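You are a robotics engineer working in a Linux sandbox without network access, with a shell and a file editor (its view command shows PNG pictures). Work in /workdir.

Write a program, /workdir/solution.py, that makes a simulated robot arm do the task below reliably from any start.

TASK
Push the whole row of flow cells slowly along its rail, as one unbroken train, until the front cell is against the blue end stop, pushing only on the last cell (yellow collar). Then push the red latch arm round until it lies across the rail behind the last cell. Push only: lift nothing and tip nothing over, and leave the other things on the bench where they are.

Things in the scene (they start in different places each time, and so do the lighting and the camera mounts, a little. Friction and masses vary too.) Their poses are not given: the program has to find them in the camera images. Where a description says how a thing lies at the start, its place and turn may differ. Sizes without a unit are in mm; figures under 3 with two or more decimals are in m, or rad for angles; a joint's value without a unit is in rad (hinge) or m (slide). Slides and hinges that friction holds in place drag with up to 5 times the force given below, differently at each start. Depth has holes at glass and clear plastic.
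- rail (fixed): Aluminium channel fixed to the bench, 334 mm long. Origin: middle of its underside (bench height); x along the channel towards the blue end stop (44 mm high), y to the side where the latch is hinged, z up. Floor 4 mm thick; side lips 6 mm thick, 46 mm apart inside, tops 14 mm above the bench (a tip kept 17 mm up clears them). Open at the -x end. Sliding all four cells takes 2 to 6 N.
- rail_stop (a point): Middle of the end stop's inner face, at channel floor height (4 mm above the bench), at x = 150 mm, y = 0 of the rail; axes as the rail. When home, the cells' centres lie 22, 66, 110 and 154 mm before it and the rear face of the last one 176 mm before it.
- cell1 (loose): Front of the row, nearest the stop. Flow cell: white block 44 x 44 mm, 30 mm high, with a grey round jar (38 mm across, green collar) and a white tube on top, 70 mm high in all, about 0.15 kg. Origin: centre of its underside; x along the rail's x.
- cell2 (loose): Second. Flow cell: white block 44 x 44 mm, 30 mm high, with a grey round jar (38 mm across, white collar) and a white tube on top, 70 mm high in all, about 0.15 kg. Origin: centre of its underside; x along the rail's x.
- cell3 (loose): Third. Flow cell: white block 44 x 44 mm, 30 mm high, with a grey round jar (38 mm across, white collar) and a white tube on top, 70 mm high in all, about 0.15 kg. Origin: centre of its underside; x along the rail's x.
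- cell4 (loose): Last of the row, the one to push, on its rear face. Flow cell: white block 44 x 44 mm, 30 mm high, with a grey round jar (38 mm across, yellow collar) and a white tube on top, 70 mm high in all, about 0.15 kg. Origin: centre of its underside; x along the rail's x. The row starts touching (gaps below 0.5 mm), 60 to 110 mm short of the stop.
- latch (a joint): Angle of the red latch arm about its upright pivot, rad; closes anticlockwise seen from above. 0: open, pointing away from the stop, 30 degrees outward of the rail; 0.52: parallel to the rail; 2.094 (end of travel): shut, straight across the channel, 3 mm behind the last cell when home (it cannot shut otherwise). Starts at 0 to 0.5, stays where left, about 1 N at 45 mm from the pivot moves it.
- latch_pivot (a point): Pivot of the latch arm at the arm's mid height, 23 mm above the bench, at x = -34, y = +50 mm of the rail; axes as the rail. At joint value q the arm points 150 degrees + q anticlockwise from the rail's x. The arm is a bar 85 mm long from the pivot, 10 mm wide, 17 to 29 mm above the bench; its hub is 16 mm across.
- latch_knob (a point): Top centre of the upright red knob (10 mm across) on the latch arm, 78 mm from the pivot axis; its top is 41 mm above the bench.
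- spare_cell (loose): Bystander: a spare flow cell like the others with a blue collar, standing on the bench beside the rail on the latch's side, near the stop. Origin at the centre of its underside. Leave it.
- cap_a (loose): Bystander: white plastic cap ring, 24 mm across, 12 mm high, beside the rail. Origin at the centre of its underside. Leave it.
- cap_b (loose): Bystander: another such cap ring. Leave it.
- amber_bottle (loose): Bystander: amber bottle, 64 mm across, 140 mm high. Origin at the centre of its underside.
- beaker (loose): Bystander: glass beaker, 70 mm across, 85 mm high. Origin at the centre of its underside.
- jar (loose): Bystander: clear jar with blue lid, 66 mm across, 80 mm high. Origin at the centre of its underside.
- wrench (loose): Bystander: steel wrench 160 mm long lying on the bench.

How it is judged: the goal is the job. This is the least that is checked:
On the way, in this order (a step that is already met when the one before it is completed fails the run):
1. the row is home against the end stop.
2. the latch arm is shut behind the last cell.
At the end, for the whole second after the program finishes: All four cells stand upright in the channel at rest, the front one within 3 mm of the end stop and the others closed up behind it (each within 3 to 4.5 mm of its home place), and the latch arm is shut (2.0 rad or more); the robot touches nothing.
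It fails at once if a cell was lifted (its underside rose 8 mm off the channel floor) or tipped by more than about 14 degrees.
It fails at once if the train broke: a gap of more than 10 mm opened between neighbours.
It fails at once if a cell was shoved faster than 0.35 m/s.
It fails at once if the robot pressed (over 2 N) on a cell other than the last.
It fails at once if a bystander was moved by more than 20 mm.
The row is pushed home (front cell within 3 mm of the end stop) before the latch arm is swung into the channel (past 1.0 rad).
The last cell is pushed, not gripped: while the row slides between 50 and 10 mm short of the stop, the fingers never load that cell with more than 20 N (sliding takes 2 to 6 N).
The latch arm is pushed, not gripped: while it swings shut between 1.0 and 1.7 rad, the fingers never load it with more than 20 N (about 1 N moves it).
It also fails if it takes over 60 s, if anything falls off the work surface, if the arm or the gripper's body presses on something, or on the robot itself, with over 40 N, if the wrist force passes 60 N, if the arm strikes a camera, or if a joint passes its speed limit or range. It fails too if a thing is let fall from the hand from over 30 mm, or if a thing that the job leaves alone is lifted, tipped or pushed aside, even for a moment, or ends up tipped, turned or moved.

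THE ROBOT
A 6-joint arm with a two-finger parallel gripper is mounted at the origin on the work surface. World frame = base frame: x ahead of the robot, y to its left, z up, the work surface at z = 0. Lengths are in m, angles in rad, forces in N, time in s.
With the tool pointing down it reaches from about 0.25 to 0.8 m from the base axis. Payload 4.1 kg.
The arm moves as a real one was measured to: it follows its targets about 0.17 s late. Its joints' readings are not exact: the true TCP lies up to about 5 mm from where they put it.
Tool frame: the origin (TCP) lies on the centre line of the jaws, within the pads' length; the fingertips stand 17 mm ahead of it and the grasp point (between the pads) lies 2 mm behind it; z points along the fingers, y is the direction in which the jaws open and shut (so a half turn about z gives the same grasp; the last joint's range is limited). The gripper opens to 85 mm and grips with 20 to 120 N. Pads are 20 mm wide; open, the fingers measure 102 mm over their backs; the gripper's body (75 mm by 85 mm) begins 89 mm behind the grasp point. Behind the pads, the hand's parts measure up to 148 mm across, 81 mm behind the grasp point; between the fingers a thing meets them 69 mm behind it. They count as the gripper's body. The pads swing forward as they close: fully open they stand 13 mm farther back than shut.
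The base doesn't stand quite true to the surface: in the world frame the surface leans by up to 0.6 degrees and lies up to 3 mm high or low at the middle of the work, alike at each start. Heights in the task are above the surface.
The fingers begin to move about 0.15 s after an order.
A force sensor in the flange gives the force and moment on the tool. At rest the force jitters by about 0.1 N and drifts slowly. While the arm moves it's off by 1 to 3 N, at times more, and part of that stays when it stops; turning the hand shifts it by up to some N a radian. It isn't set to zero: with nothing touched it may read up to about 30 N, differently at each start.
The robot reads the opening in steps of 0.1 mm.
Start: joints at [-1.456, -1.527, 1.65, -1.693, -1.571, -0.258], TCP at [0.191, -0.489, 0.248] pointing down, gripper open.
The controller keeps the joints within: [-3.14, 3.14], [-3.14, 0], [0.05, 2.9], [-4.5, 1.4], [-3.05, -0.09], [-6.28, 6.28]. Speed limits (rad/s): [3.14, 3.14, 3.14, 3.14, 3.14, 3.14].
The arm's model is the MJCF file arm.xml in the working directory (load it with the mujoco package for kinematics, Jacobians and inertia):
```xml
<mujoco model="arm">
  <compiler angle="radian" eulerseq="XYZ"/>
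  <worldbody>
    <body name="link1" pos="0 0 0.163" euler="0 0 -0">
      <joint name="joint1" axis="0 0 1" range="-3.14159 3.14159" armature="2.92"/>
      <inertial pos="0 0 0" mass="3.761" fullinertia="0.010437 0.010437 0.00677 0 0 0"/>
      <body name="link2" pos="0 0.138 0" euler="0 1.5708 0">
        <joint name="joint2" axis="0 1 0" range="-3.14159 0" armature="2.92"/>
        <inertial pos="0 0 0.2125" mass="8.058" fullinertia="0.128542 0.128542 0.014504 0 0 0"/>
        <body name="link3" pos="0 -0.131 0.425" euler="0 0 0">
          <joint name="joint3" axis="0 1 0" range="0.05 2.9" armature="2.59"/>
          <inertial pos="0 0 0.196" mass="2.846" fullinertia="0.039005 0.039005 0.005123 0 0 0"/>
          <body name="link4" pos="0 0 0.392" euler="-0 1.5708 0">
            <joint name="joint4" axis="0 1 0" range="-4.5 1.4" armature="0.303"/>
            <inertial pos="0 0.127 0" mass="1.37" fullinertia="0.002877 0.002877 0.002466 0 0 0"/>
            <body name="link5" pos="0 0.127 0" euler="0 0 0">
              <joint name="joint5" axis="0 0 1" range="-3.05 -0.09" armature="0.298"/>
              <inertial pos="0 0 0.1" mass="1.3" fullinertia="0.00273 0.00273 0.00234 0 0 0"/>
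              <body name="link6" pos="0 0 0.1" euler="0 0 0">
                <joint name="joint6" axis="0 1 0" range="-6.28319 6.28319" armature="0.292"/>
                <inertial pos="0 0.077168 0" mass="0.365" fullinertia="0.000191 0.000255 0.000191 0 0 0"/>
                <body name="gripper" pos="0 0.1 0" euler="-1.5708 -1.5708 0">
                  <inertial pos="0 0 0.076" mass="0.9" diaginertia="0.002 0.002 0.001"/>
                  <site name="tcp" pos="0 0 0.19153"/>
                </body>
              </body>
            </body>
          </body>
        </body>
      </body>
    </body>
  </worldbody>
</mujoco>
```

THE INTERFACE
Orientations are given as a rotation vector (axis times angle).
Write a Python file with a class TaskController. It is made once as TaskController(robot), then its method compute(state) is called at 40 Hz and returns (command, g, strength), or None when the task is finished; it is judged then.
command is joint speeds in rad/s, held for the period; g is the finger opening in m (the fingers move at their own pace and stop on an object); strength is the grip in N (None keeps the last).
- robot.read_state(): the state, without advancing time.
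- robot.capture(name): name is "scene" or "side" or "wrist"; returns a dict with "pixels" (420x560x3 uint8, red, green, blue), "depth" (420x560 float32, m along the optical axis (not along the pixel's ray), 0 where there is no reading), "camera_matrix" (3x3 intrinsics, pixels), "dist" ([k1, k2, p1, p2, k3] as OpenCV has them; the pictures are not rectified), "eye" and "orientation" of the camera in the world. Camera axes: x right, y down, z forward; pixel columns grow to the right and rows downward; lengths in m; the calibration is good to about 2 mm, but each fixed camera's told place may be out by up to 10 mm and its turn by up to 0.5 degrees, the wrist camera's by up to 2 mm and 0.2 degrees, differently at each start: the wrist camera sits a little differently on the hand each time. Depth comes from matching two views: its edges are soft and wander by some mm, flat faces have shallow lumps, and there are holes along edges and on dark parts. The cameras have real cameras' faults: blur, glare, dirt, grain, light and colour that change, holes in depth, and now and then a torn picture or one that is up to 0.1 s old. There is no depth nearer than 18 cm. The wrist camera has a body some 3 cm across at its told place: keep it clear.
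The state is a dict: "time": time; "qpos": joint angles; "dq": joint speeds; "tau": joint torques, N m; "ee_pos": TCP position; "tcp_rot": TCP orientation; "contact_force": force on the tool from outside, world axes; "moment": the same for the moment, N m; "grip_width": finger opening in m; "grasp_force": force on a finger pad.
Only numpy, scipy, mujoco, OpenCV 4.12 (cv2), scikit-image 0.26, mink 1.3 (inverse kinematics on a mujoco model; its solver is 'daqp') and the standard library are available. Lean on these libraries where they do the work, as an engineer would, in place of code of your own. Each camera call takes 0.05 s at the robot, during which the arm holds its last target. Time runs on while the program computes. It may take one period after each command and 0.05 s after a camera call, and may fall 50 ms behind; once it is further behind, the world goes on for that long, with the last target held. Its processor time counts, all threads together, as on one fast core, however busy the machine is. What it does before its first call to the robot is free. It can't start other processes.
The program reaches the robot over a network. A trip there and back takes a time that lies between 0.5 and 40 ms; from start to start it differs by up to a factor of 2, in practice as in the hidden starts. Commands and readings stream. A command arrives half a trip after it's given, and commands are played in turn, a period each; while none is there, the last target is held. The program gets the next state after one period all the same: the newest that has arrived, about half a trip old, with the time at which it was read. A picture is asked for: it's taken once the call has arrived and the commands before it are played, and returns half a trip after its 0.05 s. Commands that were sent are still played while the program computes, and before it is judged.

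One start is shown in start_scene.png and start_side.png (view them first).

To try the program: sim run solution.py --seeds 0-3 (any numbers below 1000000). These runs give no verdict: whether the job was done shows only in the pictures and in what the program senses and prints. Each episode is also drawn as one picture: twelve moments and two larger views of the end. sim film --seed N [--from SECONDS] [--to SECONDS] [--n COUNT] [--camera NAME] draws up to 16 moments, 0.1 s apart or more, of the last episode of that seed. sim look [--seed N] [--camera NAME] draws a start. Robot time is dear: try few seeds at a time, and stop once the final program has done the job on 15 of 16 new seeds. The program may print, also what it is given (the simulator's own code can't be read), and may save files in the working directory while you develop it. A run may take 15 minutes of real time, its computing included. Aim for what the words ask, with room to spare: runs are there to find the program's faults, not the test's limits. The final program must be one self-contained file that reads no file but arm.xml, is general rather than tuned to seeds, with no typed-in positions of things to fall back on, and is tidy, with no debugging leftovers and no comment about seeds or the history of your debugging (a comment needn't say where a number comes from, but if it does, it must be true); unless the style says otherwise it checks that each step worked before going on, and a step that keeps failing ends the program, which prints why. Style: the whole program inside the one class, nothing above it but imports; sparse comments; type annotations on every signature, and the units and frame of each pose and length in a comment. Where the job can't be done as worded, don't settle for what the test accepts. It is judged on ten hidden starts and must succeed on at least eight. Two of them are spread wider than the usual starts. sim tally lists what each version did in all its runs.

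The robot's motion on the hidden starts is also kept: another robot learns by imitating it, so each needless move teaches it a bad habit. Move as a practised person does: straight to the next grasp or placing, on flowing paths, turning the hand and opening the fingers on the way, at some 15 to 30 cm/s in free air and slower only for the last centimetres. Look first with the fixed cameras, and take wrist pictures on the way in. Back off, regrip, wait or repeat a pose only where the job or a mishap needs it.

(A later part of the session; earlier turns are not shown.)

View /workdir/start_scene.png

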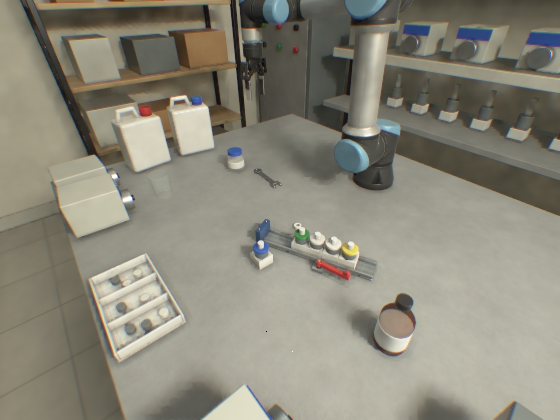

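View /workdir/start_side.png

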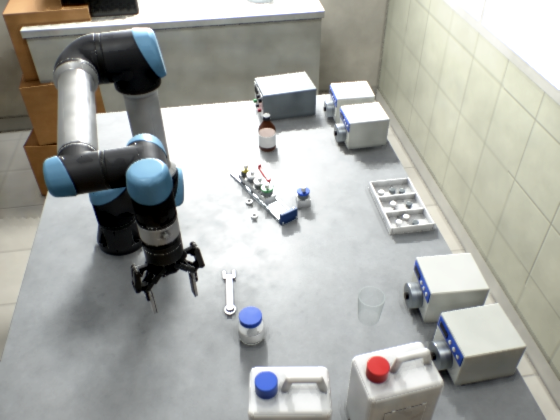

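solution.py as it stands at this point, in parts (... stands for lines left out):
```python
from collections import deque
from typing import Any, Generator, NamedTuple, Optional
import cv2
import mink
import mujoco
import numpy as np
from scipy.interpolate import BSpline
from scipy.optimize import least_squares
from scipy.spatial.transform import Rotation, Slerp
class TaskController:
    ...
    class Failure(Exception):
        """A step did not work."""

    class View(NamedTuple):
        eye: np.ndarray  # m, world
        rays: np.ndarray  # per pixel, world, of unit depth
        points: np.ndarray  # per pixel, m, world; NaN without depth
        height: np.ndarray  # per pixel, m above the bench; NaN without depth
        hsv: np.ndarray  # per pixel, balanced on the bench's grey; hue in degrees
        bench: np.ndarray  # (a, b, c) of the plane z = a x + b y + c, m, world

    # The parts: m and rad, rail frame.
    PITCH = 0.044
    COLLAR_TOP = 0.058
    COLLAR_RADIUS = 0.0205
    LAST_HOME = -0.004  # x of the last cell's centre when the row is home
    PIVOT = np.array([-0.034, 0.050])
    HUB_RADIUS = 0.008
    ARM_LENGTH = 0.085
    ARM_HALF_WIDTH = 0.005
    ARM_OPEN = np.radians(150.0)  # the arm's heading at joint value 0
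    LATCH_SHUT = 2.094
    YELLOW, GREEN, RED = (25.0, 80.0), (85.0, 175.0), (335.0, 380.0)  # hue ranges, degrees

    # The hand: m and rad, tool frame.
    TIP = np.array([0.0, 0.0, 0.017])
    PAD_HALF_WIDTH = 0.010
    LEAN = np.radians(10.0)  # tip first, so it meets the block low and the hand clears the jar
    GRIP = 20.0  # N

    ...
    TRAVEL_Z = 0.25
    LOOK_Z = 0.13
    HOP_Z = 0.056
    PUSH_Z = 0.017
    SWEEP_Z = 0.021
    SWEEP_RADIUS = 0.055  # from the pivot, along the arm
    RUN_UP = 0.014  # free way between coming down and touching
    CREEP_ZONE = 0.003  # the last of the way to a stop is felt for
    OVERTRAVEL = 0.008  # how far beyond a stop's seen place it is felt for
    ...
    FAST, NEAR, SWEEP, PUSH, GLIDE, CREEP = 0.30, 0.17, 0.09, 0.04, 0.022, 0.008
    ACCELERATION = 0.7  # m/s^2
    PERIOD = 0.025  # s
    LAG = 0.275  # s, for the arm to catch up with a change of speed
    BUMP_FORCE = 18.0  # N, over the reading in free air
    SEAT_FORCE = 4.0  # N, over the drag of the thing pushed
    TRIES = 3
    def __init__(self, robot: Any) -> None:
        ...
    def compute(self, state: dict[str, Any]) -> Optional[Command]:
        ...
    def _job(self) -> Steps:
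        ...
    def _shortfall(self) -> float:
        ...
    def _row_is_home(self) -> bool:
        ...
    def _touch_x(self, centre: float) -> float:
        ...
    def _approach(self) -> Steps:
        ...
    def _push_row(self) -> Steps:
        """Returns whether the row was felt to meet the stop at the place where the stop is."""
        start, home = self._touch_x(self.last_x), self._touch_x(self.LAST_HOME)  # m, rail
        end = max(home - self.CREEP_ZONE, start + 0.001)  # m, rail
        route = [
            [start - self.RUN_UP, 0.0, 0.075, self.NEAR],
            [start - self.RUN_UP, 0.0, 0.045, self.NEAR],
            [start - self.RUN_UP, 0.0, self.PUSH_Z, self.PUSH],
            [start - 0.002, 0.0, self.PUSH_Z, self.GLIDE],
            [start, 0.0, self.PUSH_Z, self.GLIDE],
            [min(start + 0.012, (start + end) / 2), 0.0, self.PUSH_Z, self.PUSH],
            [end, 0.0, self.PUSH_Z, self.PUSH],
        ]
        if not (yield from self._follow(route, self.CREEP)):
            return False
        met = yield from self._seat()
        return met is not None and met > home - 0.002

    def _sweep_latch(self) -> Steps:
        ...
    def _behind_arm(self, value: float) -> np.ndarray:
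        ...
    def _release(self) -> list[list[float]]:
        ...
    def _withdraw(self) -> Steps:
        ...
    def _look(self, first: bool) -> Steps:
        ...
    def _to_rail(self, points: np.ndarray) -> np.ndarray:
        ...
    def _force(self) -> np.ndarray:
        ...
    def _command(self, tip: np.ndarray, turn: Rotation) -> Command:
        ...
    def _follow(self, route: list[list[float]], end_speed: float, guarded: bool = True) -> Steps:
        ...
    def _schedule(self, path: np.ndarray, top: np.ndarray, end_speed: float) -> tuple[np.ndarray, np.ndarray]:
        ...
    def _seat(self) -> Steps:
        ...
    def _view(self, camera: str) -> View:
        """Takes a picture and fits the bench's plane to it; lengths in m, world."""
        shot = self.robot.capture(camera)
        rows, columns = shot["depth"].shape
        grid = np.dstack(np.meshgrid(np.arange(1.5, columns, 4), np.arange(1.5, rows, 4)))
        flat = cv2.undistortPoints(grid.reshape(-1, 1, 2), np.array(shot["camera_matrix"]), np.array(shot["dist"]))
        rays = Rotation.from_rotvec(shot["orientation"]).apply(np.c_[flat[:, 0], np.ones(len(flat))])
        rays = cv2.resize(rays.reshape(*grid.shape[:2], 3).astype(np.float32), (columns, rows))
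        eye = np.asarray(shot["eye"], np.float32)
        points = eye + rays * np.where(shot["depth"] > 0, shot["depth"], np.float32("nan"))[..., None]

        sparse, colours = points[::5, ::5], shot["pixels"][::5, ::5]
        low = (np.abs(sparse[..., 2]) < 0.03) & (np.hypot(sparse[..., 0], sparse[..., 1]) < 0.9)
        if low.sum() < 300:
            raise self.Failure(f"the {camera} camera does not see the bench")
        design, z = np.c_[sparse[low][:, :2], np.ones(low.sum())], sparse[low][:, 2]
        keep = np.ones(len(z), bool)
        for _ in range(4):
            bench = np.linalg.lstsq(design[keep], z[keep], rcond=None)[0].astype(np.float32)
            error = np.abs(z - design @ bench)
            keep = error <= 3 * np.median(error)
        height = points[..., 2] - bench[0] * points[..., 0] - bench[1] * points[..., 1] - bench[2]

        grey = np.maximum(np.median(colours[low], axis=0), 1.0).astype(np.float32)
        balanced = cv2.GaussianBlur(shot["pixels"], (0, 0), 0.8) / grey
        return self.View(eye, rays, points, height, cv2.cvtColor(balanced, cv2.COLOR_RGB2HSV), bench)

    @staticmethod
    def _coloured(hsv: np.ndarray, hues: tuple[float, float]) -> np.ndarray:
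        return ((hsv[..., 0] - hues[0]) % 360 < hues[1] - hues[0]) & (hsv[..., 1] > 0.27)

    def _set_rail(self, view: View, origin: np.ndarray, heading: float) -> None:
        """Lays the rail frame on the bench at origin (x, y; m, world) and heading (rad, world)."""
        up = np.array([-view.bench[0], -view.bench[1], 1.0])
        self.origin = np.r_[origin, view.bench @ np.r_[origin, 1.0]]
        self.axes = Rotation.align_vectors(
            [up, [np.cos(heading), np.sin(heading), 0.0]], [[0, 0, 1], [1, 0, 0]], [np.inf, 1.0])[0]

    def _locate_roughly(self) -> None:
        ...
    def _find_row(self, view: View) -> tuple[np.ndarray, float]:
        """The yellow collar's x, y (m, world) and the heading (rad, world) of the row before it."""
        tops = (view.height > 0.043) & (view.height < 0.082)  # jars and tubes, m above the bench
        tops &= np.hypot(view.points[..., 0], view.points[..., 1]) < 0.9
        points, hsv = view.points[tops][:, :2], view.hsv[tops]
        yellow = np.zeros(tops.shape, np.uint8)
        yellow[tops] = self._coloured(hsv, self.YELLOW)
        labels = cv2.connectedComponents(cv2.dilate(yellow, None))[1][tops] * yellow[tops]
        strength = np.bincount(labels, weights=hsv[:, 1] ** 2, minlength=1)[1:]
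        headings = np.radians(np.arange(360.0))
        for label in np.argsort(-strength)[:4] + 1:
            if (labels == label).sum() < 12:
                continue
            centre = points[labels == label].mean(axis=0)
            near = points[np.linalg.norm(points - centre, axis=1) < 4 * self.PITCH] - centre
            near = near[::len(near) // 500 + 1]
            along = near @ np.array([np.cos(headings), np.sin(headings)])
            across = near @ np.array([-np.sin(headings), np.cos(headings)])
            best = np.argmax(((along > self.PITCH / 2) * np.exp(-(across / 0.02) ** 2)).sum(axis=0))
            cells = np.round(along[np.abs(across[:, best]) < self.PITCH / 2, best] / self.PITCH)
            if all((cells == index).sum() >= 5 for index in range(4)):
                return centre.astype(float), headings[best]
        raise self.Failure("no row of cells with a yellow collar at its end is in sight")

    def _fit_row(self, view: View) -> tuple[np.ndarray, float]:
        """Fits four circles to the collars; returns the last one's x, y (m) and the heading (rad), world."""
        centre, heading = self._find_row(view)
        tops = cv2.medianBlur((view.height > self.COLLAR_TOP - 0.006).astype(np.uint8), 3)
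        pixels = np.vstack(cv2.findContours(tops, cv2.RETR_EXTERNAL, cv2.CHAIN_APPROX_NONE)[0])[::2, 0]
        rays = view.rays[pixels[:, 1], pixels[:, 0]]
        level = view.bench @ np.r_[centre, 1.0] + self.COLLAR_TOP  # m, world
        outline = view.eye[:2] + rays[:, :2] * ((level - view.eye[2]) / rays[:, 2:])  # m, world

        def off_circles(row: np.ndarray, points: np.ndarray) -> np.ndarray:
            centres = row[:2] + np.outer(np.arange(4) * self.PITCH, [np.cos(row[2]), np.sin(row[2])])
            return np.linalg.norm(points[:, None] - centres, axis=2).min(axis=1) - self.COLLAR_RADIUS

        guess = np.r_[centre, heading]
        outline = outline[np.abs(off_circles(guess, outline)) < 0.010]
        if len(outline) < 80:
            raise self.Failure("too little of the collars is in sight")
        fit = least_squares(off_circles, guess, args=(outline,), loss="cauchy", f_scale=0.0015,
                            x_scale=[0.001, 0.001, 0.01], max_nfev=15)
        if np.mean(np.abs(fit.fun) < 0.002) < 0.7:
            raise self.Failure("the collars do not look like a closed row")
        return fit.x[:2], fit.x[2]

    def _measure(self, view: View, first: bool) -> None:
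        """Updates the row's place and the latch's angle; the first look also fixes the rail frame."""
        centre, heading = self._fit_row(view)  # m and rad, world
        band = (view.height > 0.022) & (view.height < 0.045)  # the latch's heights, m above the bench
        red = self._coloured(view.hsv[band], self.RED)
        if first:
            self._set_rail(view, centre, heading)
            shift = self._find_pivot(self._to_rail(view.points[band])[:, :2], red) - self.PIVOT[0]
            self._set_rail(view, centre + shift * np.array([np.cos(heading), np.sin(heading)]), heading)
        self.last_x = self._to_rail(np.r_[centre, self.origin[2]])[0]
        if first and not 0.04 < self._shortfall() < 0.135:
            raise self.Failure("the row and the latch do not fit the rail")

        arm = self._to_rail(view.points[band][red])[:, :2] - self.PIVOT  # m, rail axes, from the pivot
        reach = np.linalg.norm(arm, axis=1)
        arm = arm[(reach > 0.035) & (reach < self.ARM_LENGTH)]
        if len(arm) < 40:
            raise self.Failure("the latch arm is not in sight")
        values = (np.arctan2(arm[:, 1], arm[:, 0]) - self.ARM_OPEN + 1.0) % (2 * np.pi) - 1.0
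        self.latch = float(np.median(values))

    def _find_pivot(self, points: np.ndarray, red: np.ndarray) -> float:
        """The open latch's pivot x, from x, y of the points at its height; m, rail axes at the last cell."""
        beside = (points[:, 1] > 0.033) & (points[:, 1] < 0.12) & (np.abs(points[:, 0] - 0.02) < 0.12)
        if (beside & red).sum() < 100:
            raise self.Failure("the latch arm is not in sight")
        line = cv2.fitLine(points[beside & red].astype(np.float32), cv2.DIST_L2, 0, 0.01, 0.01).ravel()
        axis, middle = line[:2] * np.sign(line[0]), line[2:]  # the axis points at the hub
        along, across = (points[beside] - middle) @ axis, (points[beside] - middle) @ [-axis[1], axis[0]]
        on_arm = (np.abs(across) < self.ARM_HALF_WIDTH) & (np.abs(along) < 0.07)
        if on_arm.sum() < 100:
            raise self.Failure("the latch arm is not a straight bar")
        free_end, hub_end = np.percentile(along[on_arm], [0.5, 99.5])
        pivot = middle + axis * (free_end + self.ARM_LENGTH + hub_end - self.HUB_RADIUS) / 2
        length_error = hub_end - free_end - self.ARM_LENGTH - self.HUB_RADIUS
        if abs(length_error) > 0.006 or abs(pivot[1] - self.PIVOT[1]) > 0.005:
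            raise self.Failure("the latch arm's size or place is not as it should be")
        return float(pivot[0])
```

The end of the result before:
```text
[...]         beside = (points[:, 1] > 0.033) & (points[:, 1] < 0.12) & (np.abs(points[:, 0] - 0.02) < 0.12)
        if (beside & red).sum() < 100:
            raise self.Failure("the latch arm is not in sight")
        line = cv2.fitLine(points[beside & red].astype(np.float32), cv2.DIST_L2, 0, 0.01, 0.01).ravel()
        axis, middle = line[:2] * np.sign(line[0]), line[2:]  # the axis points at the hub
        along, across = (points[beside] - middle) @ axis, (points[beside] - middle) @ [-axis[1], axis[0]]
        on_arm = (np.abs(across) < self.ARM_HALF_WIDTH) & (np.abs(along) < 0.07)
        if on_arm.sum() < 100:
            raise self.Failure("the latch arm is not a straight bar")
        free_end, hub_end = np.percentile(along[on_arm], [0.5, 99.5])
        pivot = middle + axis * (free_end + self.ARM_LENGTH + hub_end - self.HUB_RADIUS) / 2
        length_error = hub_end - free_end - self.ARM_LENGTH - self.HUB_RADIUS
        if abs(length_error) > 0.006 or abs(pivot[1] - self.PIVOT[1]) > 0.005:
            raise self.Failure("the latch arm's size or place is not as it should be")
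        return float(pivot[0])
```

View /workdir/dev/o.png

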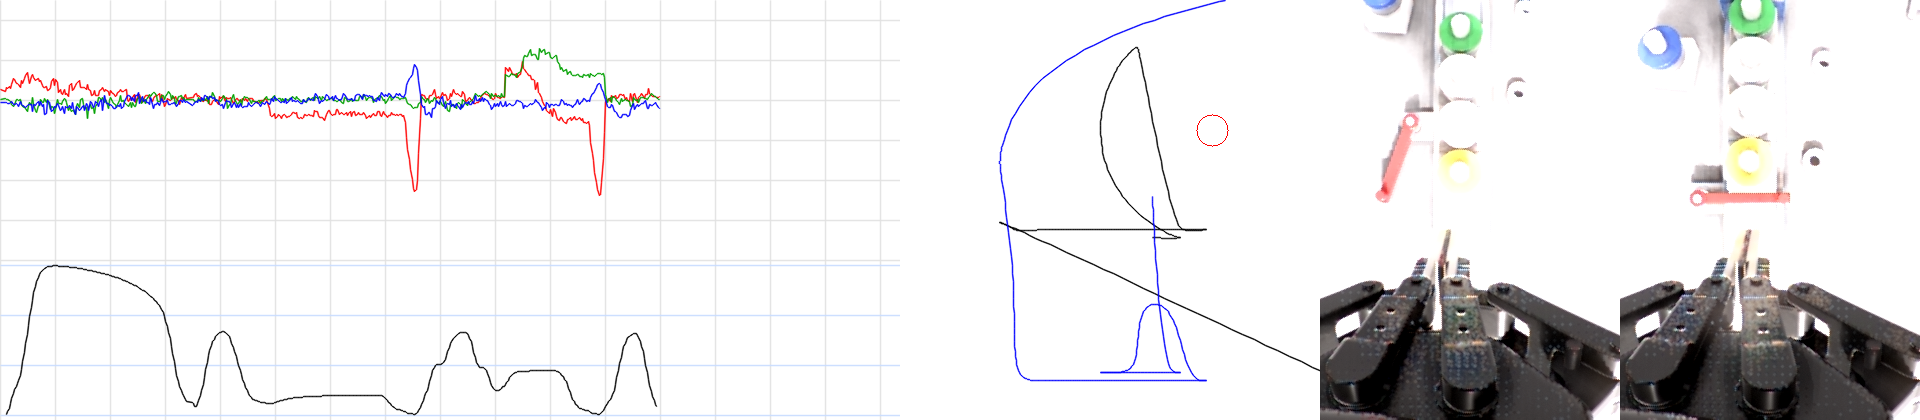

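```bash
cd /workdir; python3 - <<'E'
s=open('solution.py').read()
def rep(a,b):
    global s
    assert s.count(a)==1,a
    s=s.replace(a,b)
rep("    YELLOW, GREEN, RED = (25.0, 80.0), (85.0, 175.0), (335.0, 380.0)  # hue ranges, degrees\n","")
rep("met > home - 0.002","met > home - 0.0025")
rep('''    @staticmethod
    def _coloured(hsv: np.ndarray, hues: tuple[float, float]) -> np.ndarray:
        return ((hsv[..., 0] - hues[0]) % 360 < hues[1] - hues[0]) & (hsv[..., 1] > 0.27)

''','')
rep("self._coloured(hsv, self.YELLOW)","(hsv[:, 0] > 25) & (hsv[:, 0] < 80) & (hsv[:, 1] > 0.25)")
rep("        hsv: np.ndarray  # per pixel, balanced on the bench's grey; hue in degrees\n","        colours: np.ndarray  # per pixel, RGB as a multiple of the bench's\n")
rep("cv2.cvtColor(balanced, cv2.COLOR_RGB2HSV), bench)","balanced, bench)")
rep("view.hsv[tops]\n","cv2.cvtColor(view.colours, cv2.COLOR_RGB2HSV)[tops]\n")
s=s[:s.index("    def _fit_row(")]+'''    def _measure(self, view: View, first: bool) -> None:
        """Finds the row and the latch by shape, since glare washes out the wrist camera's colours.

        The first look also fixes the rail frame.
        """
        centre, heading = self._fit_row(view)  # m and rad, world
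        level = view.points[(view.height > 0.022) & (view.height < 0.045)]  # as high as the latch, m, world
        if first:
            shift = self._find_pivot(level[:, :2] - centre, heading) - self.PIVOT[0]  # m, along the rail
            if not 0.04 < self.LAST_HOME + shift < 0.135:
                raise self.Failure("the row and the latch do not fit the rail")
            self._set_rail(view, centre + shift * np.array([np.cos(heading), np.sin(heading)]), heading)
        self.last_x = self._to_rail(np.r_[centre, self.origin[2]])[0]

        x, y, _ = self._to_rail(level).T  # m, rail
        on_row = (np.abs(y) < 0.033) & (x > self.last_x - self.PITCH / 2 - 0.003)
        reach = np.hypot(x - self.PIVOT[0], y - self.PIVOT[1])
        values = (np.arctan2(y - self.PIVOT[1], x - self.PIVOT[0]) % (2 * np.pi)) - self.ARM_OPEN
        on_arm = ~on_row & (reach > 0.035) & (reach < self.ARM_LENGTH) & (values > -0.2) & (values < 2.3)
        if on_arm.sum() < 60:
            raise self.Failure("the latch arm is not in sight")
        self.latch = float(np.median(values[on_arm]))

    @staticmethod
    def _line(points: np.ndarray) -> tuple[np.ndarray, np.ndarray]:
        """The middle (m) and the axes (rows: along, towards +x; across) of x, y points, in their frame."""
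        cos, sin, x, y = cv2.fitLine(points.astype(np.float32), cv2.DIST_L2, 0, 0.01, 0.01).ravel()
        return np.array([x, y]), np.array([[cos, sin], [-sin, cos]]) * np.sign(cos)

    def _fit_row(self, view: View) -> tuple[np.ndarray, float]:
        """Fits four circles to the collars; returns the last one's x, y (m) and the heading (rad), world."""
        tops = (view.height > self.COLLAR_TOP - 0.006) & (view.height < 0.082)
        points = self._to_rail(view.points[tops])[:, :2]  # m, rail
        points = points[(np.abs(points[:, 0] - self.last_x - 0.12) < 0.19) & (np.abs(points[:, 1]) < 0.05)]
        if len(points) < 1000:
            raise self.Failure("the row of cells is not in sight")
        middle, axes = self._line(points)
        rear = middle + axes[0] * (np.percentile((points - middle) @ axes[0], 0.2) + self.COLLAR_RADIUS)
        centre = self.origin + self.axes.apply([*rear, self.COLLAR_TOP])  # m, world
        ahead = self.axes.apply([*axes[0], 0.0])  # world
        guess = np.array([centre[0], centre[1], np.arctan2(ahead[1], ahead[0])])

        mask = cv2.medianBlur(tops.astype(np.uint8), 3)
        pixels = np.vstack(cv2.findContours(mask, cv2.RETR_EXTERNAL, cv2.CHAIN_APPROX_NONE)[0])[::2, 0]
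        rays = view.rays[pixels[:, 1], pixels[:, 0]]
        top = view.bench @ np.r_[centre[:2], 1.0] + self.COLLAR_TOP  # z, m, world
        outline = view.eye[:2] + rays[:, :2] * ((top - view.eye[2]) / rays[:, 2:])  # m, world

        def off_circles(row: np.ndarray, points: np.ndarray) -> np.ndarray:
            centres = row[:2] + np.outer(np.arange(4) * self.PITCH, [np.cos(row[2]), np.sin(row[2])])
            return np.linalg.norm(points[:, None] - centres, axis=2).min(axis=1) - self.COLLAR_RADIUS

        outline = outline[np.abs(off_circles(guess, outline)) < 0.010]
        if len(outline) < 80:
            raise self.Failure("too little of the collars is in sight")
        fit = least_squares(off_circles, guess, args=(outline,), loss="cauchy", f_scale=0.0015,
                            x_scale=[0.001, 0.001, 0.01], max_nfev=15)
        if np.mean(np.abs(fit.fun) < 0.002) < 0.7:
            raise self.Failure("the collars do not look like a closed row")
        return fit.x[:2], fit.x[2]

    def _find_pivot(self, offsets: np.ndarray, heading: float) -> float:
        """How far (m) the open latch's pivot lies ahead of the last cell's centre.

        Offsets are x, y from that centre (m) and heading is the row's (rad), both in world axes.
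        """
        cos, sin = np.cos(heading), np.sin(heading)
        points = offsets @ np.array([[cos, -sin], [sin, cos]])  # m, rail axes
        points = points[(points[:, 1] > 0.033) & (points[:, 1] < 0.105)]
        bar = points[np.abs(points[:, 0]) < 0.06]
        if len(bar) < 150:
            raise self.Failure("the latch arm is not in sight")
        middle, axes = self._line(bar)
        along, across = axes @ (points - middle).T
        on_arm = (np.abs(across) < self.ARM_HALF_WIDTH) & (np.abs(along) < 0.08)
        if on_arm.sum() < 150:
            raise self.Failure("the latch arm is not a straight bar")
        free_end, hub_end = np.percentile(along[on_arm], [0.5, 99.5])
        pivot = middle + axes[0] * (free_end + self.ARM_LENGTH + hub_end - self.HUB_RADIUS) / 2
        length_error = hub_end - free_end - self.ARM_LENGTH - self.HUB_RADIUS
        if abs(length_error) > 0.006 or abs(pivot[1] - self.PIVOT[1]) > 0.005:
            raise self.Failure("the latch arm's size or place is not as it should be")
        return float(pivot[0])
'''
open('solution.py','w').write(s)
E
cat > dev/off.py <<'E'
import sys,glob,pickle,time,numpy as np
sys.path.insert(0,'.')
from solution import TaskController as T
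np.set_printoptions(suppress=True,precision=4,linewidth=160)
class Rb:
    def capture(s,n): return s.d[n]
rb=Rb()
def tr(t,pts): pass
for f in sorted(glob.glob('dev/[gwr]_*.pkl')):
    d=pickle.load(open(f,'rb'));t=T(rb);print(f)
    if 'shots' in d: ws=[c for n,c in d['shots'] if n=='wrist'];d['scene']=d['shots'][0][1];fin=ws[-1];ws=ws[:1]
    else: ws=[w for w,_ in d.get('w',[])][-1:];fin=None
    for n in('scene','side'):
        if n not in d: continue
        o=[]
        for g in(.35,1.7,1):
            rb.d={n:{**d[n],'pixels':np.clip(d[n]['pixels']*float(g),0,255).astype('u1')}}
            try: v=t._view(n);c,h=t._find_row(v);o.append((c,round(np.degrees(h))))
            except T.Failure as e: o.append('FAIL')
        print('  ',n,*o)
        for w in ws:
            t._set_rail(v,c,h);t.last_x=0;rb.d={'wrist':w}
            try:
                t._measure(t._view('wrist'),True);print('      wrist',t.origin+t.axes.apply([t.last_x,0,0]),t.axes.as_euler('xyz',degrees=True)[2].round(2),round(t._shortfall(),4),round(t.latch,3))
                if fin: rb.d={'wrist':fin};t._measure(t._view('wrist'),False);print('      final',t._shortfall(),t.latch)
            except T.Failure as e: print('      wrist',e)
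E
python3 dev/off.py
```

```text
dev/g_0.pkl
   scene (array([ 0.4927, -0.0269]), 244) (array([ 0.4937, -0.0292]), 243) (array([ 0.4927, -0.027 ]), 244)
   side (array([ 0.4985, -0.0408]), 247) FAIL (array([ 0.4987, -0.0431]), 246)
dev/g_1.pkl
   scene (array([0.5974, 0.1379]), 299) (array([0.593 , 0.1398]), 300) (array([0.5973, 0.1381]), 299)
   side (array([0.5936, 0.1245]), 294) (array([0.5915, 0.1242]), 295) (array([0.5932, 0.1246]), 294)
dev/g_2.pkl
   scene (array([ 0.5611, -0.048 ]), 239) (array([ 0.5685, -0.0502]), 235) (array([ 0.5611, -0.048 ]), 239)
   side (array([ 0.562 , -0.0545]), 239) (array([ 0.5623, -0.0544]), 239) (array([ 0.562 , -0.0545]), 239)
dev/g_3.pkl
   scene (array([ 0.4496, -0.0076]), 276) (array([ 0.4507, -0.0082]), 275) (array([ 0.4496, -0.0075]), 276)
   side (array([ 0.4425, -0.0243]), 276) (array([ 0.443 , -0.0283]), 276) (array([ 0.4425, -0.0246]), 276)
dev/g_4.pkl
   scene (array([0.5342, 0.2029]), 259) (array([0.5343, 0.2031]), 258) (array([0.5342, 0.203 ]), 258)
   side (array([0.5206, 0.1962]), 257) FAIL (array([0.5206, 0.1962]), 257)
dev/g_5.pkl
   scene (array([0.5699, 0.1858]), 244) (array([0.5704, 0.1851]), 244) (array([0.5698, 0.1855]), 244)
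   side (array([0.5604, 0.174 ]), 244) (array([0.5619, 0.1691]), 242) (array([0.5604, 0.1736]), 244)
dev/r_480_16.pkl
   scene (array([0.4826, 0.1102]), 271) (array([0.4837, 0.1096]), 271) (array([0.4826, 0.1102]), 271)
      wrist [ 0.479   0.1037 -0.0049] -89.13 0.0825 0.189
      final 0.0003938118850188464 2.0902957560387727
dev/w_424_-29.pkl
   scene (array([ 0.4203, -0.0327]), 289) (array([ 0.4233, -0.0322]), 288) (array([ 0.4203, -0.0327]), 289)
      wrist [ 0.4216 -0.0391 -0.0029] -72.04 0.0754 0.324
   side (array([ 0.407 , -0.0408]), 288) (array([ 0.4074, -0.042 ]), 288) (array([ 0.407 , -0.0408]), 288)
      wrist [ 0.4216 -0.0391 -0.0029] -72.04 0.0754 0.324
dev/w_517_31.pkl
   scene (array([0.5153, 0.0282]), 262) (array([0.5166, 0.0276]), 261) (array([0.5153, 0.0279]), 262)
      wrist [ 0.502   0.0256 -0.0027] -97.61 0.0615 0.243
   side (array([0.5073, 0.0185]), 262) (array([0.5077, 0.0189]), 262) (array([0.5077, 0.0189]), 262)
      wrist [ 0.502   0.0256 -0.0027] -97.61 0.0615 0.243
dev/w_518_42.pkl
   scene (array([0.515 , 0.0386]), 289) (array([0.5221, 0.0277]), 287) (array([0.5149, 0.0387]), 289)
      wrist [ 0.5048  0.0426 -0.0034] -71.51 0.0676 0.165
   side (array([0.5016, 0.0194]), 288) (array([0.5017, 0.0187]), 289) (array([0.5014, 0.0194]), 288)
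      wrist [ 0.5048  0.0426 -0.0034] -71.51 0.0676 0.165
dev/w_540_-11.pkl
   scene (array([ 0.5363, -0.015 ]), 241) (array([ 0.5365, -0.0148]), 241) (array([ 0.5364, -0.0149]), 242)
      wrist the row and the latch do not fit the rail
   side (array([ 0.5343, -0.0242]), 241) (array([ 0.5368, -0.0303]), 238) (array([ 0.5342, -0.0241]), 241)
      wrist [ 0.537  -0.0092 -0.0026] -119.5 0.1032 0.531
dev/w_615_194.pkl
   scene (array([0.6131, 0.1917]), 253) (array([0.6132, 0.1917]), 253) (array([0.6132, 0.1918]), 253)
      wrist [ 0.6144  0.1885 -0.0028] -107.09 0.0964 0.47
   side (array([0.6012, 0.1907]), 255) FAIL (array([0.6012, 0.1907]), 255)
      wrist [ 0.6144  0.1885 -0.0028] -107.09 0.0964 0.47
dev/w_627_32.pkl
   scene (array([0.6234, 0.0293]), 247) (array([0.6249, 0.0287]), 245) (array([0.6236, 0.0295]), 247)
      wrist [ 0.6224  0.0242 -0.0064] -111.69 0.0848 0.076
   side (array([0.6131, 0.0288]), 248) (array([0.6129, 0.0285]), 248) (array([0.6129, 0.0285]), 248)
      wrist [ 0.6224  0.0242 -0.0064] -111.69 0.0848 0.076
```

```bash
cd /workdir; cat > dev/q.py <<'E'
exec(open('dev/off.py').read().split('for f in')[0])
import cv2
d=pickle.load(open('dev/w_540_-11.pkl','rb'));t=T(rb);rb.d=d;t._locate_roughly()
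for w,_ in d['w']:
    d['wrist']=w;v=t._view('wrist');tops=(v.height>.052)&(v.height<.082)
    for m in(tops,cv2.medianBlur(tops.astype('u1'),5)>0):
        p=t._to_rail(v.points[m]);p=p[abs(p[:,1])<.05];print(np.histogram(p[:,0],np.arange(-.1,0,.004))[0],np.isnan(p).sum())
E
python3 dev/q.py
```

```text
[  0   0   0   0   0   0   0   0   0   3   0   0   0   0   0   0   0   0   2 120 191 232 252 252] 0
[  0   0   0   0   0   0   0   0   0   0   0   0   0   0   0   0   0   0   0 118 188 231 250 248] 0
[  0   0   0   0   0   0   0   0   2  10  10   0   0   0   0   0   0   0   0 126 196 235 262 253] 0
[  0   0   0   0   0   0   0   0   0   0   0   0   0   0   0   0   0   0   0 122 192 232 261 250] 0
[  0   0   0   0   0   0   0   0   0   6   9   0   0   0   0   0   0   0   0 120 187 230 260 244] 0
[  0   0   0   0   0   0   0   0   0   0   0   0   0   0   0   0   0   0   0 117 186 229 259 244] 0
```

```bash
cd /workdir; python3 - <<'E'
s=open('solution.py').read()
def rep(a,b):
    global s
    assert s.count(a)==1,a
    s=s.replace(a,b)
rep("""        points = self._to_rail(view.points[tops])[:, :2]  # m, rail
""","""        mask = cv2.medianBlur(tops.astype(np.uint8), 5)  # drops the stray depths along edges
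        points = self._to_rail(view.points[tops & (mask > 0)])[:, :2]  # m, rail
""")
rep("        mask = cv2.medianBlur(tops.astype(np.uint8), 3)\n","")
rep("@ axes[0], 0.2)","@ axes[0], 1.5)")
rep("""        middle, axes = self._line(points)
""","""        middle, axes = self._line(points)  # m, rail
""")
open('solution.py','w').write(s)
E
python3 dev/off.py | grep -E "wrist|final"; sim run solution.py --seeds 100-103 | grep -v drawn
```

```text
      wrist [ 0.4789  0.1037 -0.0049] -89.09 0.0825 0.188
      final 0.0003915209635925662 2.089591596249558
      wrist [ 0.4216 -0.039  -0.0029] -72.04 0.0755 0.325
      wrist [ 0.4216 -0.039  -0.0029] -72.04 0.0755 0.325
      wrist [ 0.502   0.0255 -0.0027] -97.63 0.0614 0.243
      wrist [ 0.502   0.0255 -0.0027] -97.63 0.0614 0.243
      wrist [ 0.5048  0.0426 -0.0034] -71.54 0.0676 0.165
      wrist [ 0.5048  0.0426 -0.0034] -71.54 0.0676 0.165
      wrist [ 0.5369 -0.0092 -0.0026] -119.52 0.1032 0.531
      wrist [ 0.5369 -0.0092 -0.0026] -119.52 0.1032 0.531
      wrist [ 0.6145  0.1885 -0.0028] -107.18 0.0963 0.47
      wrist [ 0.6145  0.1885 -0.0028] -107.18 0.0963 0.47
      wrist [ 0.6225  0.0243 -0.0064] -111.78 0.0849 0.077
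      wrist [ 0.6225  0.0243 -0.0064] -111.78 0.0849 0.077
seed 100: ran (13.67 s, 0.27 s of it while the program computed)
  peaks (forces smoothed over 0.04 s; joint_speed as a share of its limit): {'wrist_N': 11.37, 'joint_speed': 0.37}
  printed:
    Done: the row is home and the latch is at 2.09 rad.
seed 101: ran (15.0 s, 0.38 s of it while the program computed)
  peaks (forces smoothed over 0.04 s; joint_speed as a share of its limit): {'wrist_N': 12.26, 'joint_speed': 0.32}
  printed:
    Done: the row is home and the latch is at 2.09 rad.
seed 102: ran (13.94 s, 0.28 s of it while the program computed)
  peaks (forces smoothed over 0.04 s; joint_speed as a share of its limit): {'wrist_N': 11.5, 'joint_speed': 0.33}
  printed:
    Done: the row is home and the latch is at 2.10 rad.
seed 103: ran (13.82 s, 0.33 s of it while the program computed)
  peaks (forces smoothed over 0.04 s; joint_speed as a share of its limit): {'wrist_N': 14.45, 'joint_speed': 0.25}
  printed:
    Done: the row is home and the latch is at 2.10 rad.
4 run
```

```bash
cd /workdir; cat > dev/q.py <<'E'
exec(open('dev/off.py').read().split('for f in')[0])
import cProfile,pstats
d=pickle.load(open('dev/w_540_-11.pkl','rb'));t=T(rb);rb.d=d;d['wrist']=d['w'][-1][0]
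for k in range(3):
    t.last_x=0
    a=time.process_time();t._locate_roughly();b=time.process_time();v=t._view('wrist');c=time.process_time();t._measure(v,True);e=time.process_time();print(b-a,c-b,e-c)
t.last_x=0;t._locate_roughly()
cProfile.run("t._measure(t._view('wrist'),True)",'dev/p');pstats.Stats('dev/p').sort_stats('tottime').print_stats(6)
E
python3 dev/q.py; env | grep -i thread; OMP_NUM_THREADS=1 OPENBLAS_NUM_THREADS=1 python3 dev/q.py | head -3
cat > dev/tm.py <<'E'

import time
_B=TaskController
class TaskController(_B):
    def compute(s,st):
        a=time.process_time();o=super().compute(st);d=time.process_time()-a
        if d>.02: print(round(st['time'],2),round(d,3))
        return o
E
cat solution.py dev/tm.py > dev/t.py; sim run dev/t.py --seeds 101
```

```text
0.03159215599999987 0.013072178000000045 0.012223859999999975
0.026935047000000045 0.012318571 0.00947402399999997
0.020855234999999972 0.014097567000000089 0.00963693099999996
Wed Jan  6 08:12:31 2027    dev/p

         4521 function calls (4513 primitive calls) in 0.024 seconds

   Ordered by: internal time
   List reduced from 269 to 6 due to restriction <6>

   ncalls  tottime  percall  cumtime  percall filename:lineno(function)
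        1    0.007    0.007    0.012    0.012 /workdir/solution.py:301(_view)
        1    0.001    0.001    0.009    0.009 /workdir/solution.py:399(_fit_row)
      167    0.001    0.000    0.001    0.000 {method 'reduce' of 'numpy.ufunc' objects}
        1    0.001    0.001    0.001    0.001 {undistortPoints}
        1    0.001    0.001    0.012    0.012 /workdir/solution.py:370(_measure)
       33    0.001    0.000    0.002    0.000 /workdir/solution.py:418(off_circles)


0.04089554500000003 0.018728096000000027 0.015190272000000005
0.03397086199999999 0.01820865000000005 0.013845716999999924
0.028752926999999984 0.018168623999999967 0.01447539600000003
seed 101: ran (14.57 s)
  peaks (forces smoothed over 0.04 s; joint_speed as a share of its limit): {'wrist_N': 11.81, 'joint_speed': 0.32}
  printed:
    0.0 0.037
    3.57 0.032
    Done: the row is home and the latch is at 2.09 rad.
    13.19 0.047
seed 101 drawn, picture: /workdir/pics/film_25_101.png
1 run
```

```bash
cd /workdir; sim run solution.py --seeds 104-109 | grep -v -e drawn -e printed
```

```text
seed 104: ran (14.72 s, 0.12 s of it while the program computed)
  peaks (forces smoothed over 0.04 s; joint_speed as a share of its limit): {'wrist_N': 10.82, 'joint_speed': 0.33}
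    Done: the row is home and the latch is at 2.10 rad.
seed 105: ran (14.82 s, 0.17 s of it while the program computed)
  peaks (forces smoothed over 0.04 s; joint_speed as a share of its limit): {'wrist_N': 10.36, 'joint_speed': 0.33}
    Done: the row is home and the latch is at 2.11 rad.
seed 106: ran (13.46 s, 0.34 s of it while the program computed)
  peaks (forces smoothed over 0.04 s; joint_speed as a share of its limit): {'wrist_N': 12.5, 'joint_speed': 0.28}
    Done: the row is home and the latch is at 2.09 rad.
seed 107: ran (14.01 s, 0.25 s of it while the program computed)
  peaks (forces smoothed over 0.04 s; joint_speed as a share of its limit): {'wrist_N': 13.95, 'joint_speed': 0.28}
    Done: the row is home and the latch is at 2.10 rad.
seed 108: ran (14.75 s)
  peaks (forces smoothed over 0.04 s; joint_speed as a share of its limit): {'wrist_N': 12.0, 'joint_speed': 0.31}
    Done: the row is home and the latch is at 2.10 rad.
seed 109: ran (14.28 s)
  peaks (forces smoothed over 0.04 s; joint_speed as a share of its limit): {'wrist_N': 12.14, 'joint_speed': 0.35}
    Done: the row is home and the latch is at 2.10 rad.
6 run
```

```bash
cd /workdir; sim run solution.py --seeds 110-115 | grep -v -e drawn -e printed; python3 - <<'E'
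import cv2,glob,numpy as np,os
ims=[]
for s in range(100,116):
    f=sorted(glob.glob(f'pics/film_*_{s}.png'),key=os.path.getmtime)[0];im=cv2.imread(f)[675:]
    ims.append(cv2.resize(im[50:270,190:390],None,fx=2.2,fy=2.2,interpolation=cv2.INTER_CUBIC))
cv2.imwrite('dev/o.png',np.vstack([np.hstack(ims[i:i+4]) for i in range(0,16,4)]))
E
sim tally
```

View /workdir/dev/o.png

```text
seed 110: ran (15.07 s, 0.33 s of it while the program computed)
  peaks (forces smoothed over 0.04 s; joint_speed as a share of its limit): {'wrist_N': 12.44, 'joint_speed': 0.3}
    Done: the row is home and the latch is at 2.11 rad.
seed 111: ran (13.61 s, 0.29 s of it while the program computed)
  peaks (forces smoothed over 0.04 s; joint_speed as a share of its limit): {'wrist_N': 12.42, 'joint_speed': 0.25}
    Done: the row is home and the latch is at 2.10 rad.
seed 112: ran (15.29 s, 0.37 s of it while the program computed)
  peaks (forces smoothed over 0.04 s; joint_speed as a share of its limit): {'wrist_N': 11.03, 'joint_speed': 0.33}
    Done: the row is home and the latch is at 2.09 rad.
seed 113: ran (13.7 s, 0.19 s of it while the program computed)
  peaks (forces smoothed over 0.04 s; joint_speed as a share of its limit): {'wrist_N': 12.79, 'joint_speed': 0.28}
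    Done: the row is home and the latch is at 2.09 rad.
seed 114: ran (13.55 s)
  peaks (forces smoothed over 0.04 s; joint_speed as a share of its limit): {'wrist_N': 12.63, 'joint_speed': 0.24}
    Done: the row is home and the latch is at 2.09 rad.
seed 115: ran (14.48 s)
  peaks (forces smoothed over 0.04 s; joint_speed as a share of its limit): {'wrist_N': 12.18, 'joint_speed': 0.26}
    Done: the row is home and the latch is at 2.08 rad.
6 run
version 1, dev/grab.py: 6 runs, on seeds 0-5; peak wrist force 0 N, highest fall 0 mm, largest shift of a thing to be left alone 0 mm
version 2, dev/look.py: 6 runs, on seeds 6-11; peak wrist force 1 N, highest fall 0 mm, largest shift of a thing to be left alone 0 mm
version 3, dev/t.py: 2 runs, on seeds 12-13; peak wrist force 9 N, highest fall 0 mm, largest shift of a thing to be left alone 0 mm
version 4, dev/t.py: 1 runs, on seeds 10; peak wrist force 10 N, highest fall 0 mm, largest shift of a thing to be left alone 0 mm
version 5, dev/t.py: 4 runs, on seeds 20-23; peak wrist force 12 N, highest fall 0 mm, largest shift of a thing to be left alone 0 mm
version 6, dev/t.py: 1 runs, on seeds 24; peak wrist force 12 N, highest fall 0 mm, largest shift of a thing to be left alone 0 mm
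version 7, solution.py as it stands: 16 runs, on seeds 100-115; peak wrist force 14 N, highest fall 0 mm, largest shift of a thing to be left alone 0 mm
version 8, dev/t.py: 1 runs, on seeds 101; peak wrist force 12 N, highest fall 0 mm, largest shift of a thing to be left alone 0 mm
```

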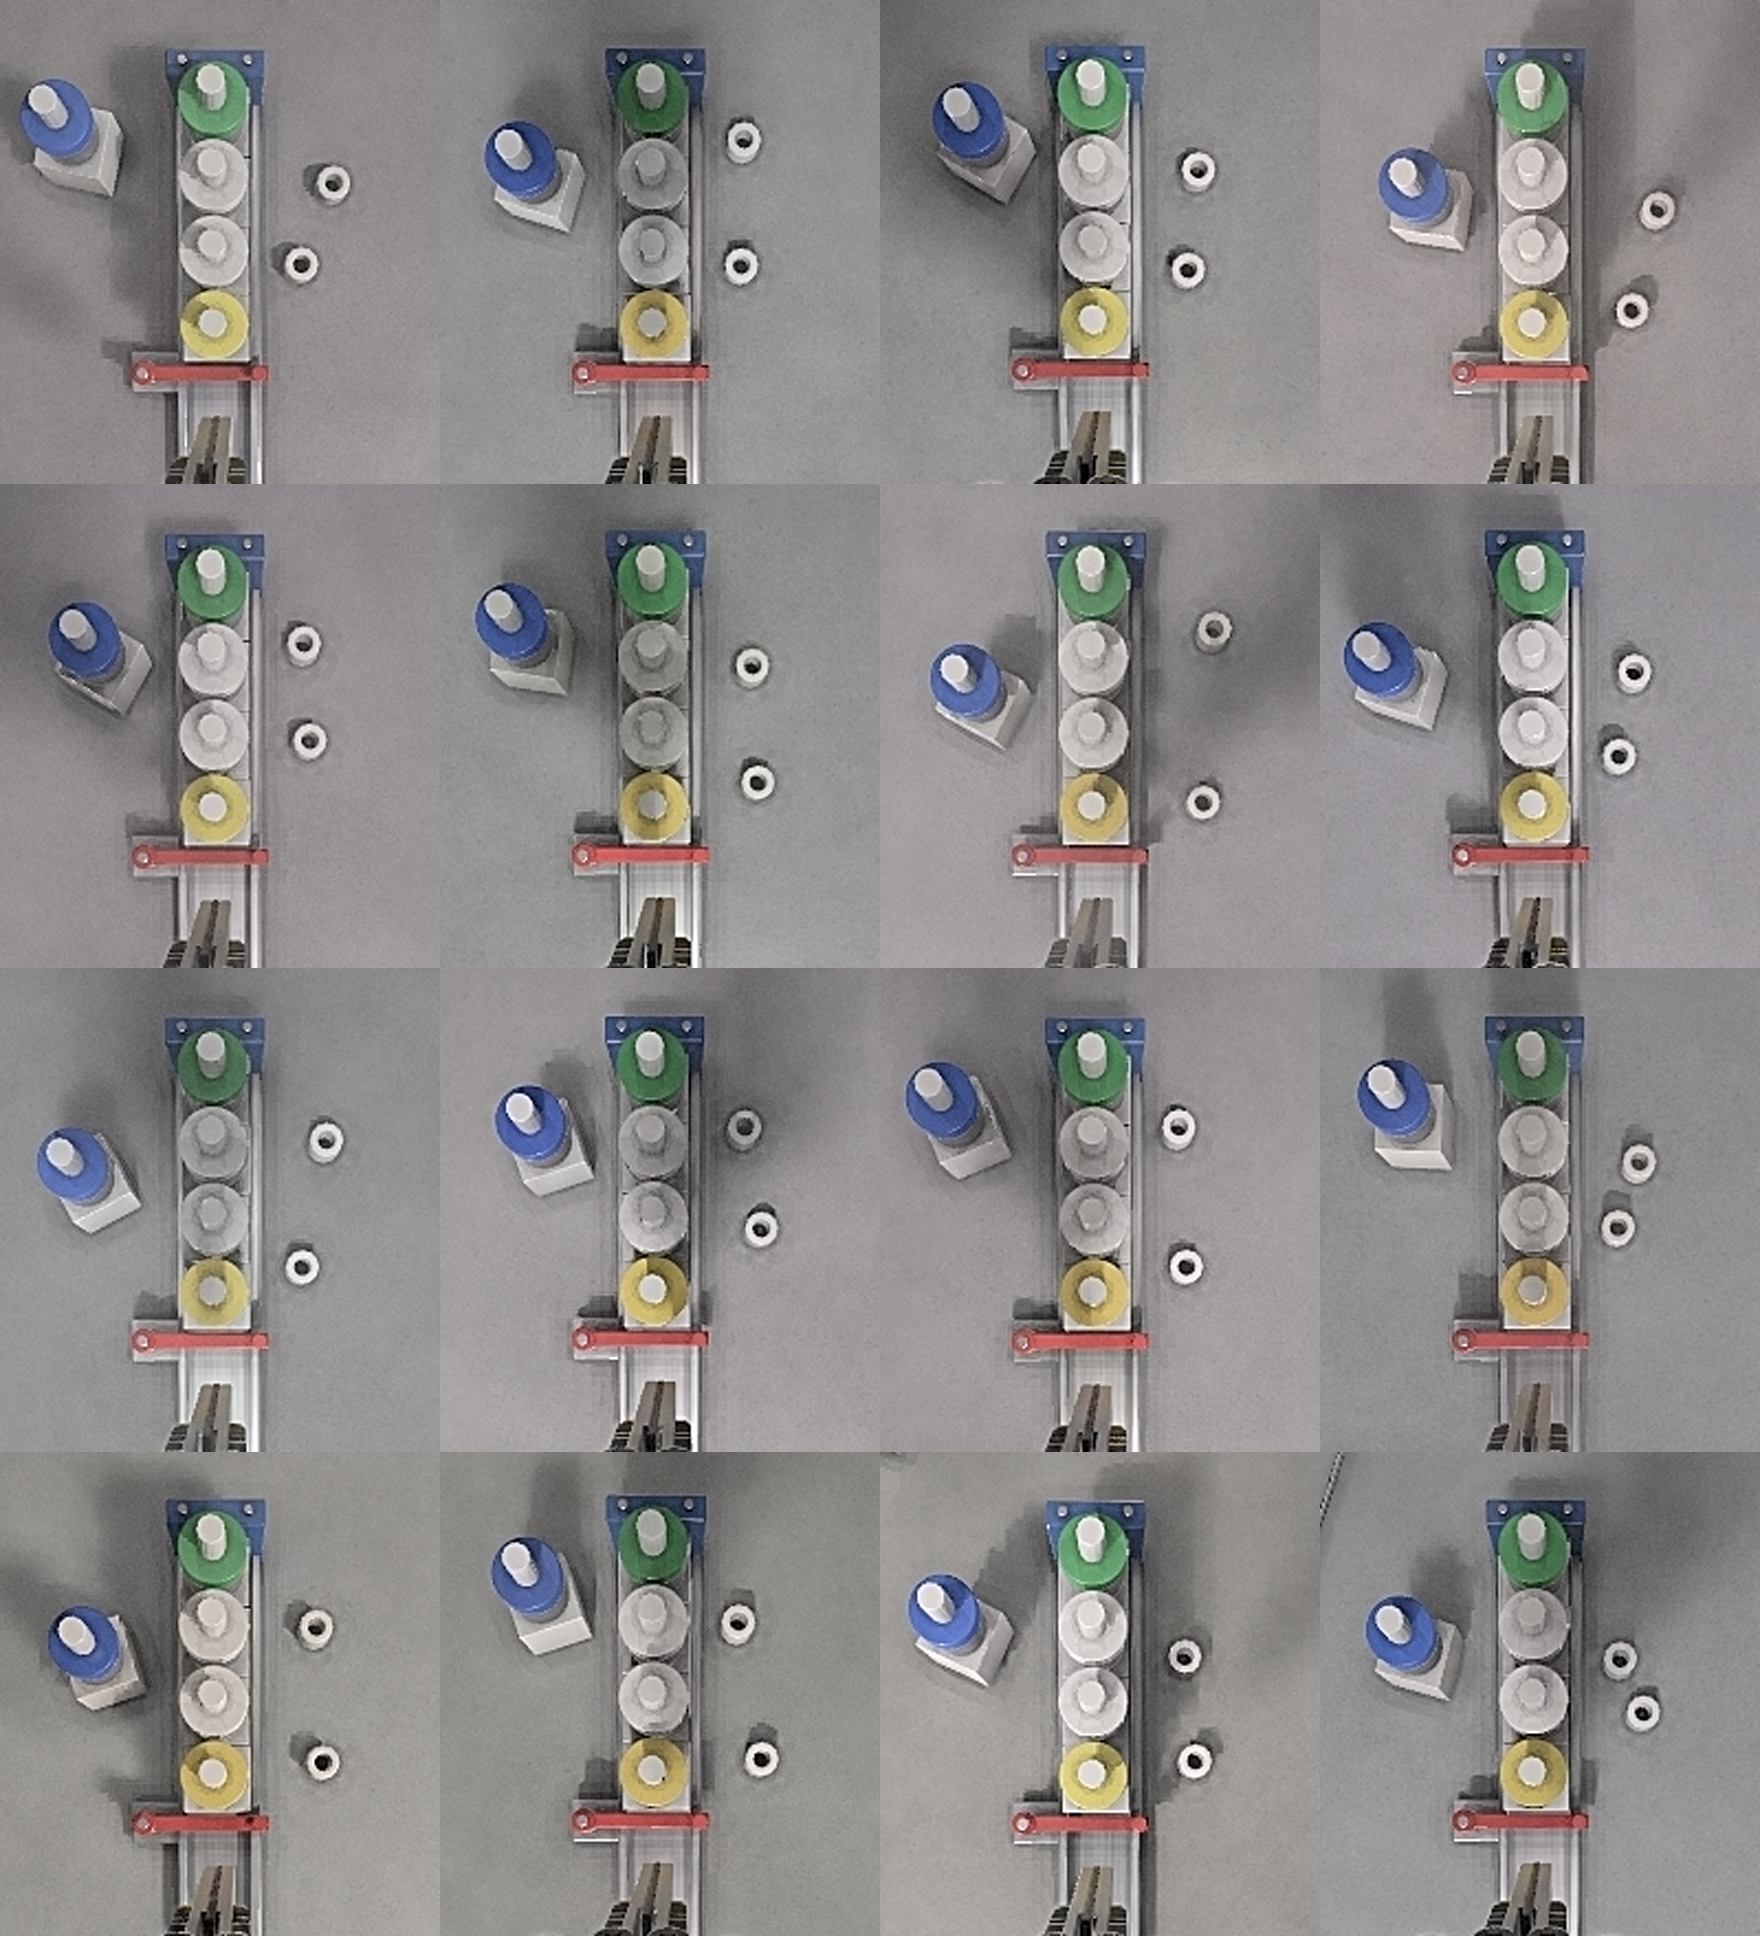

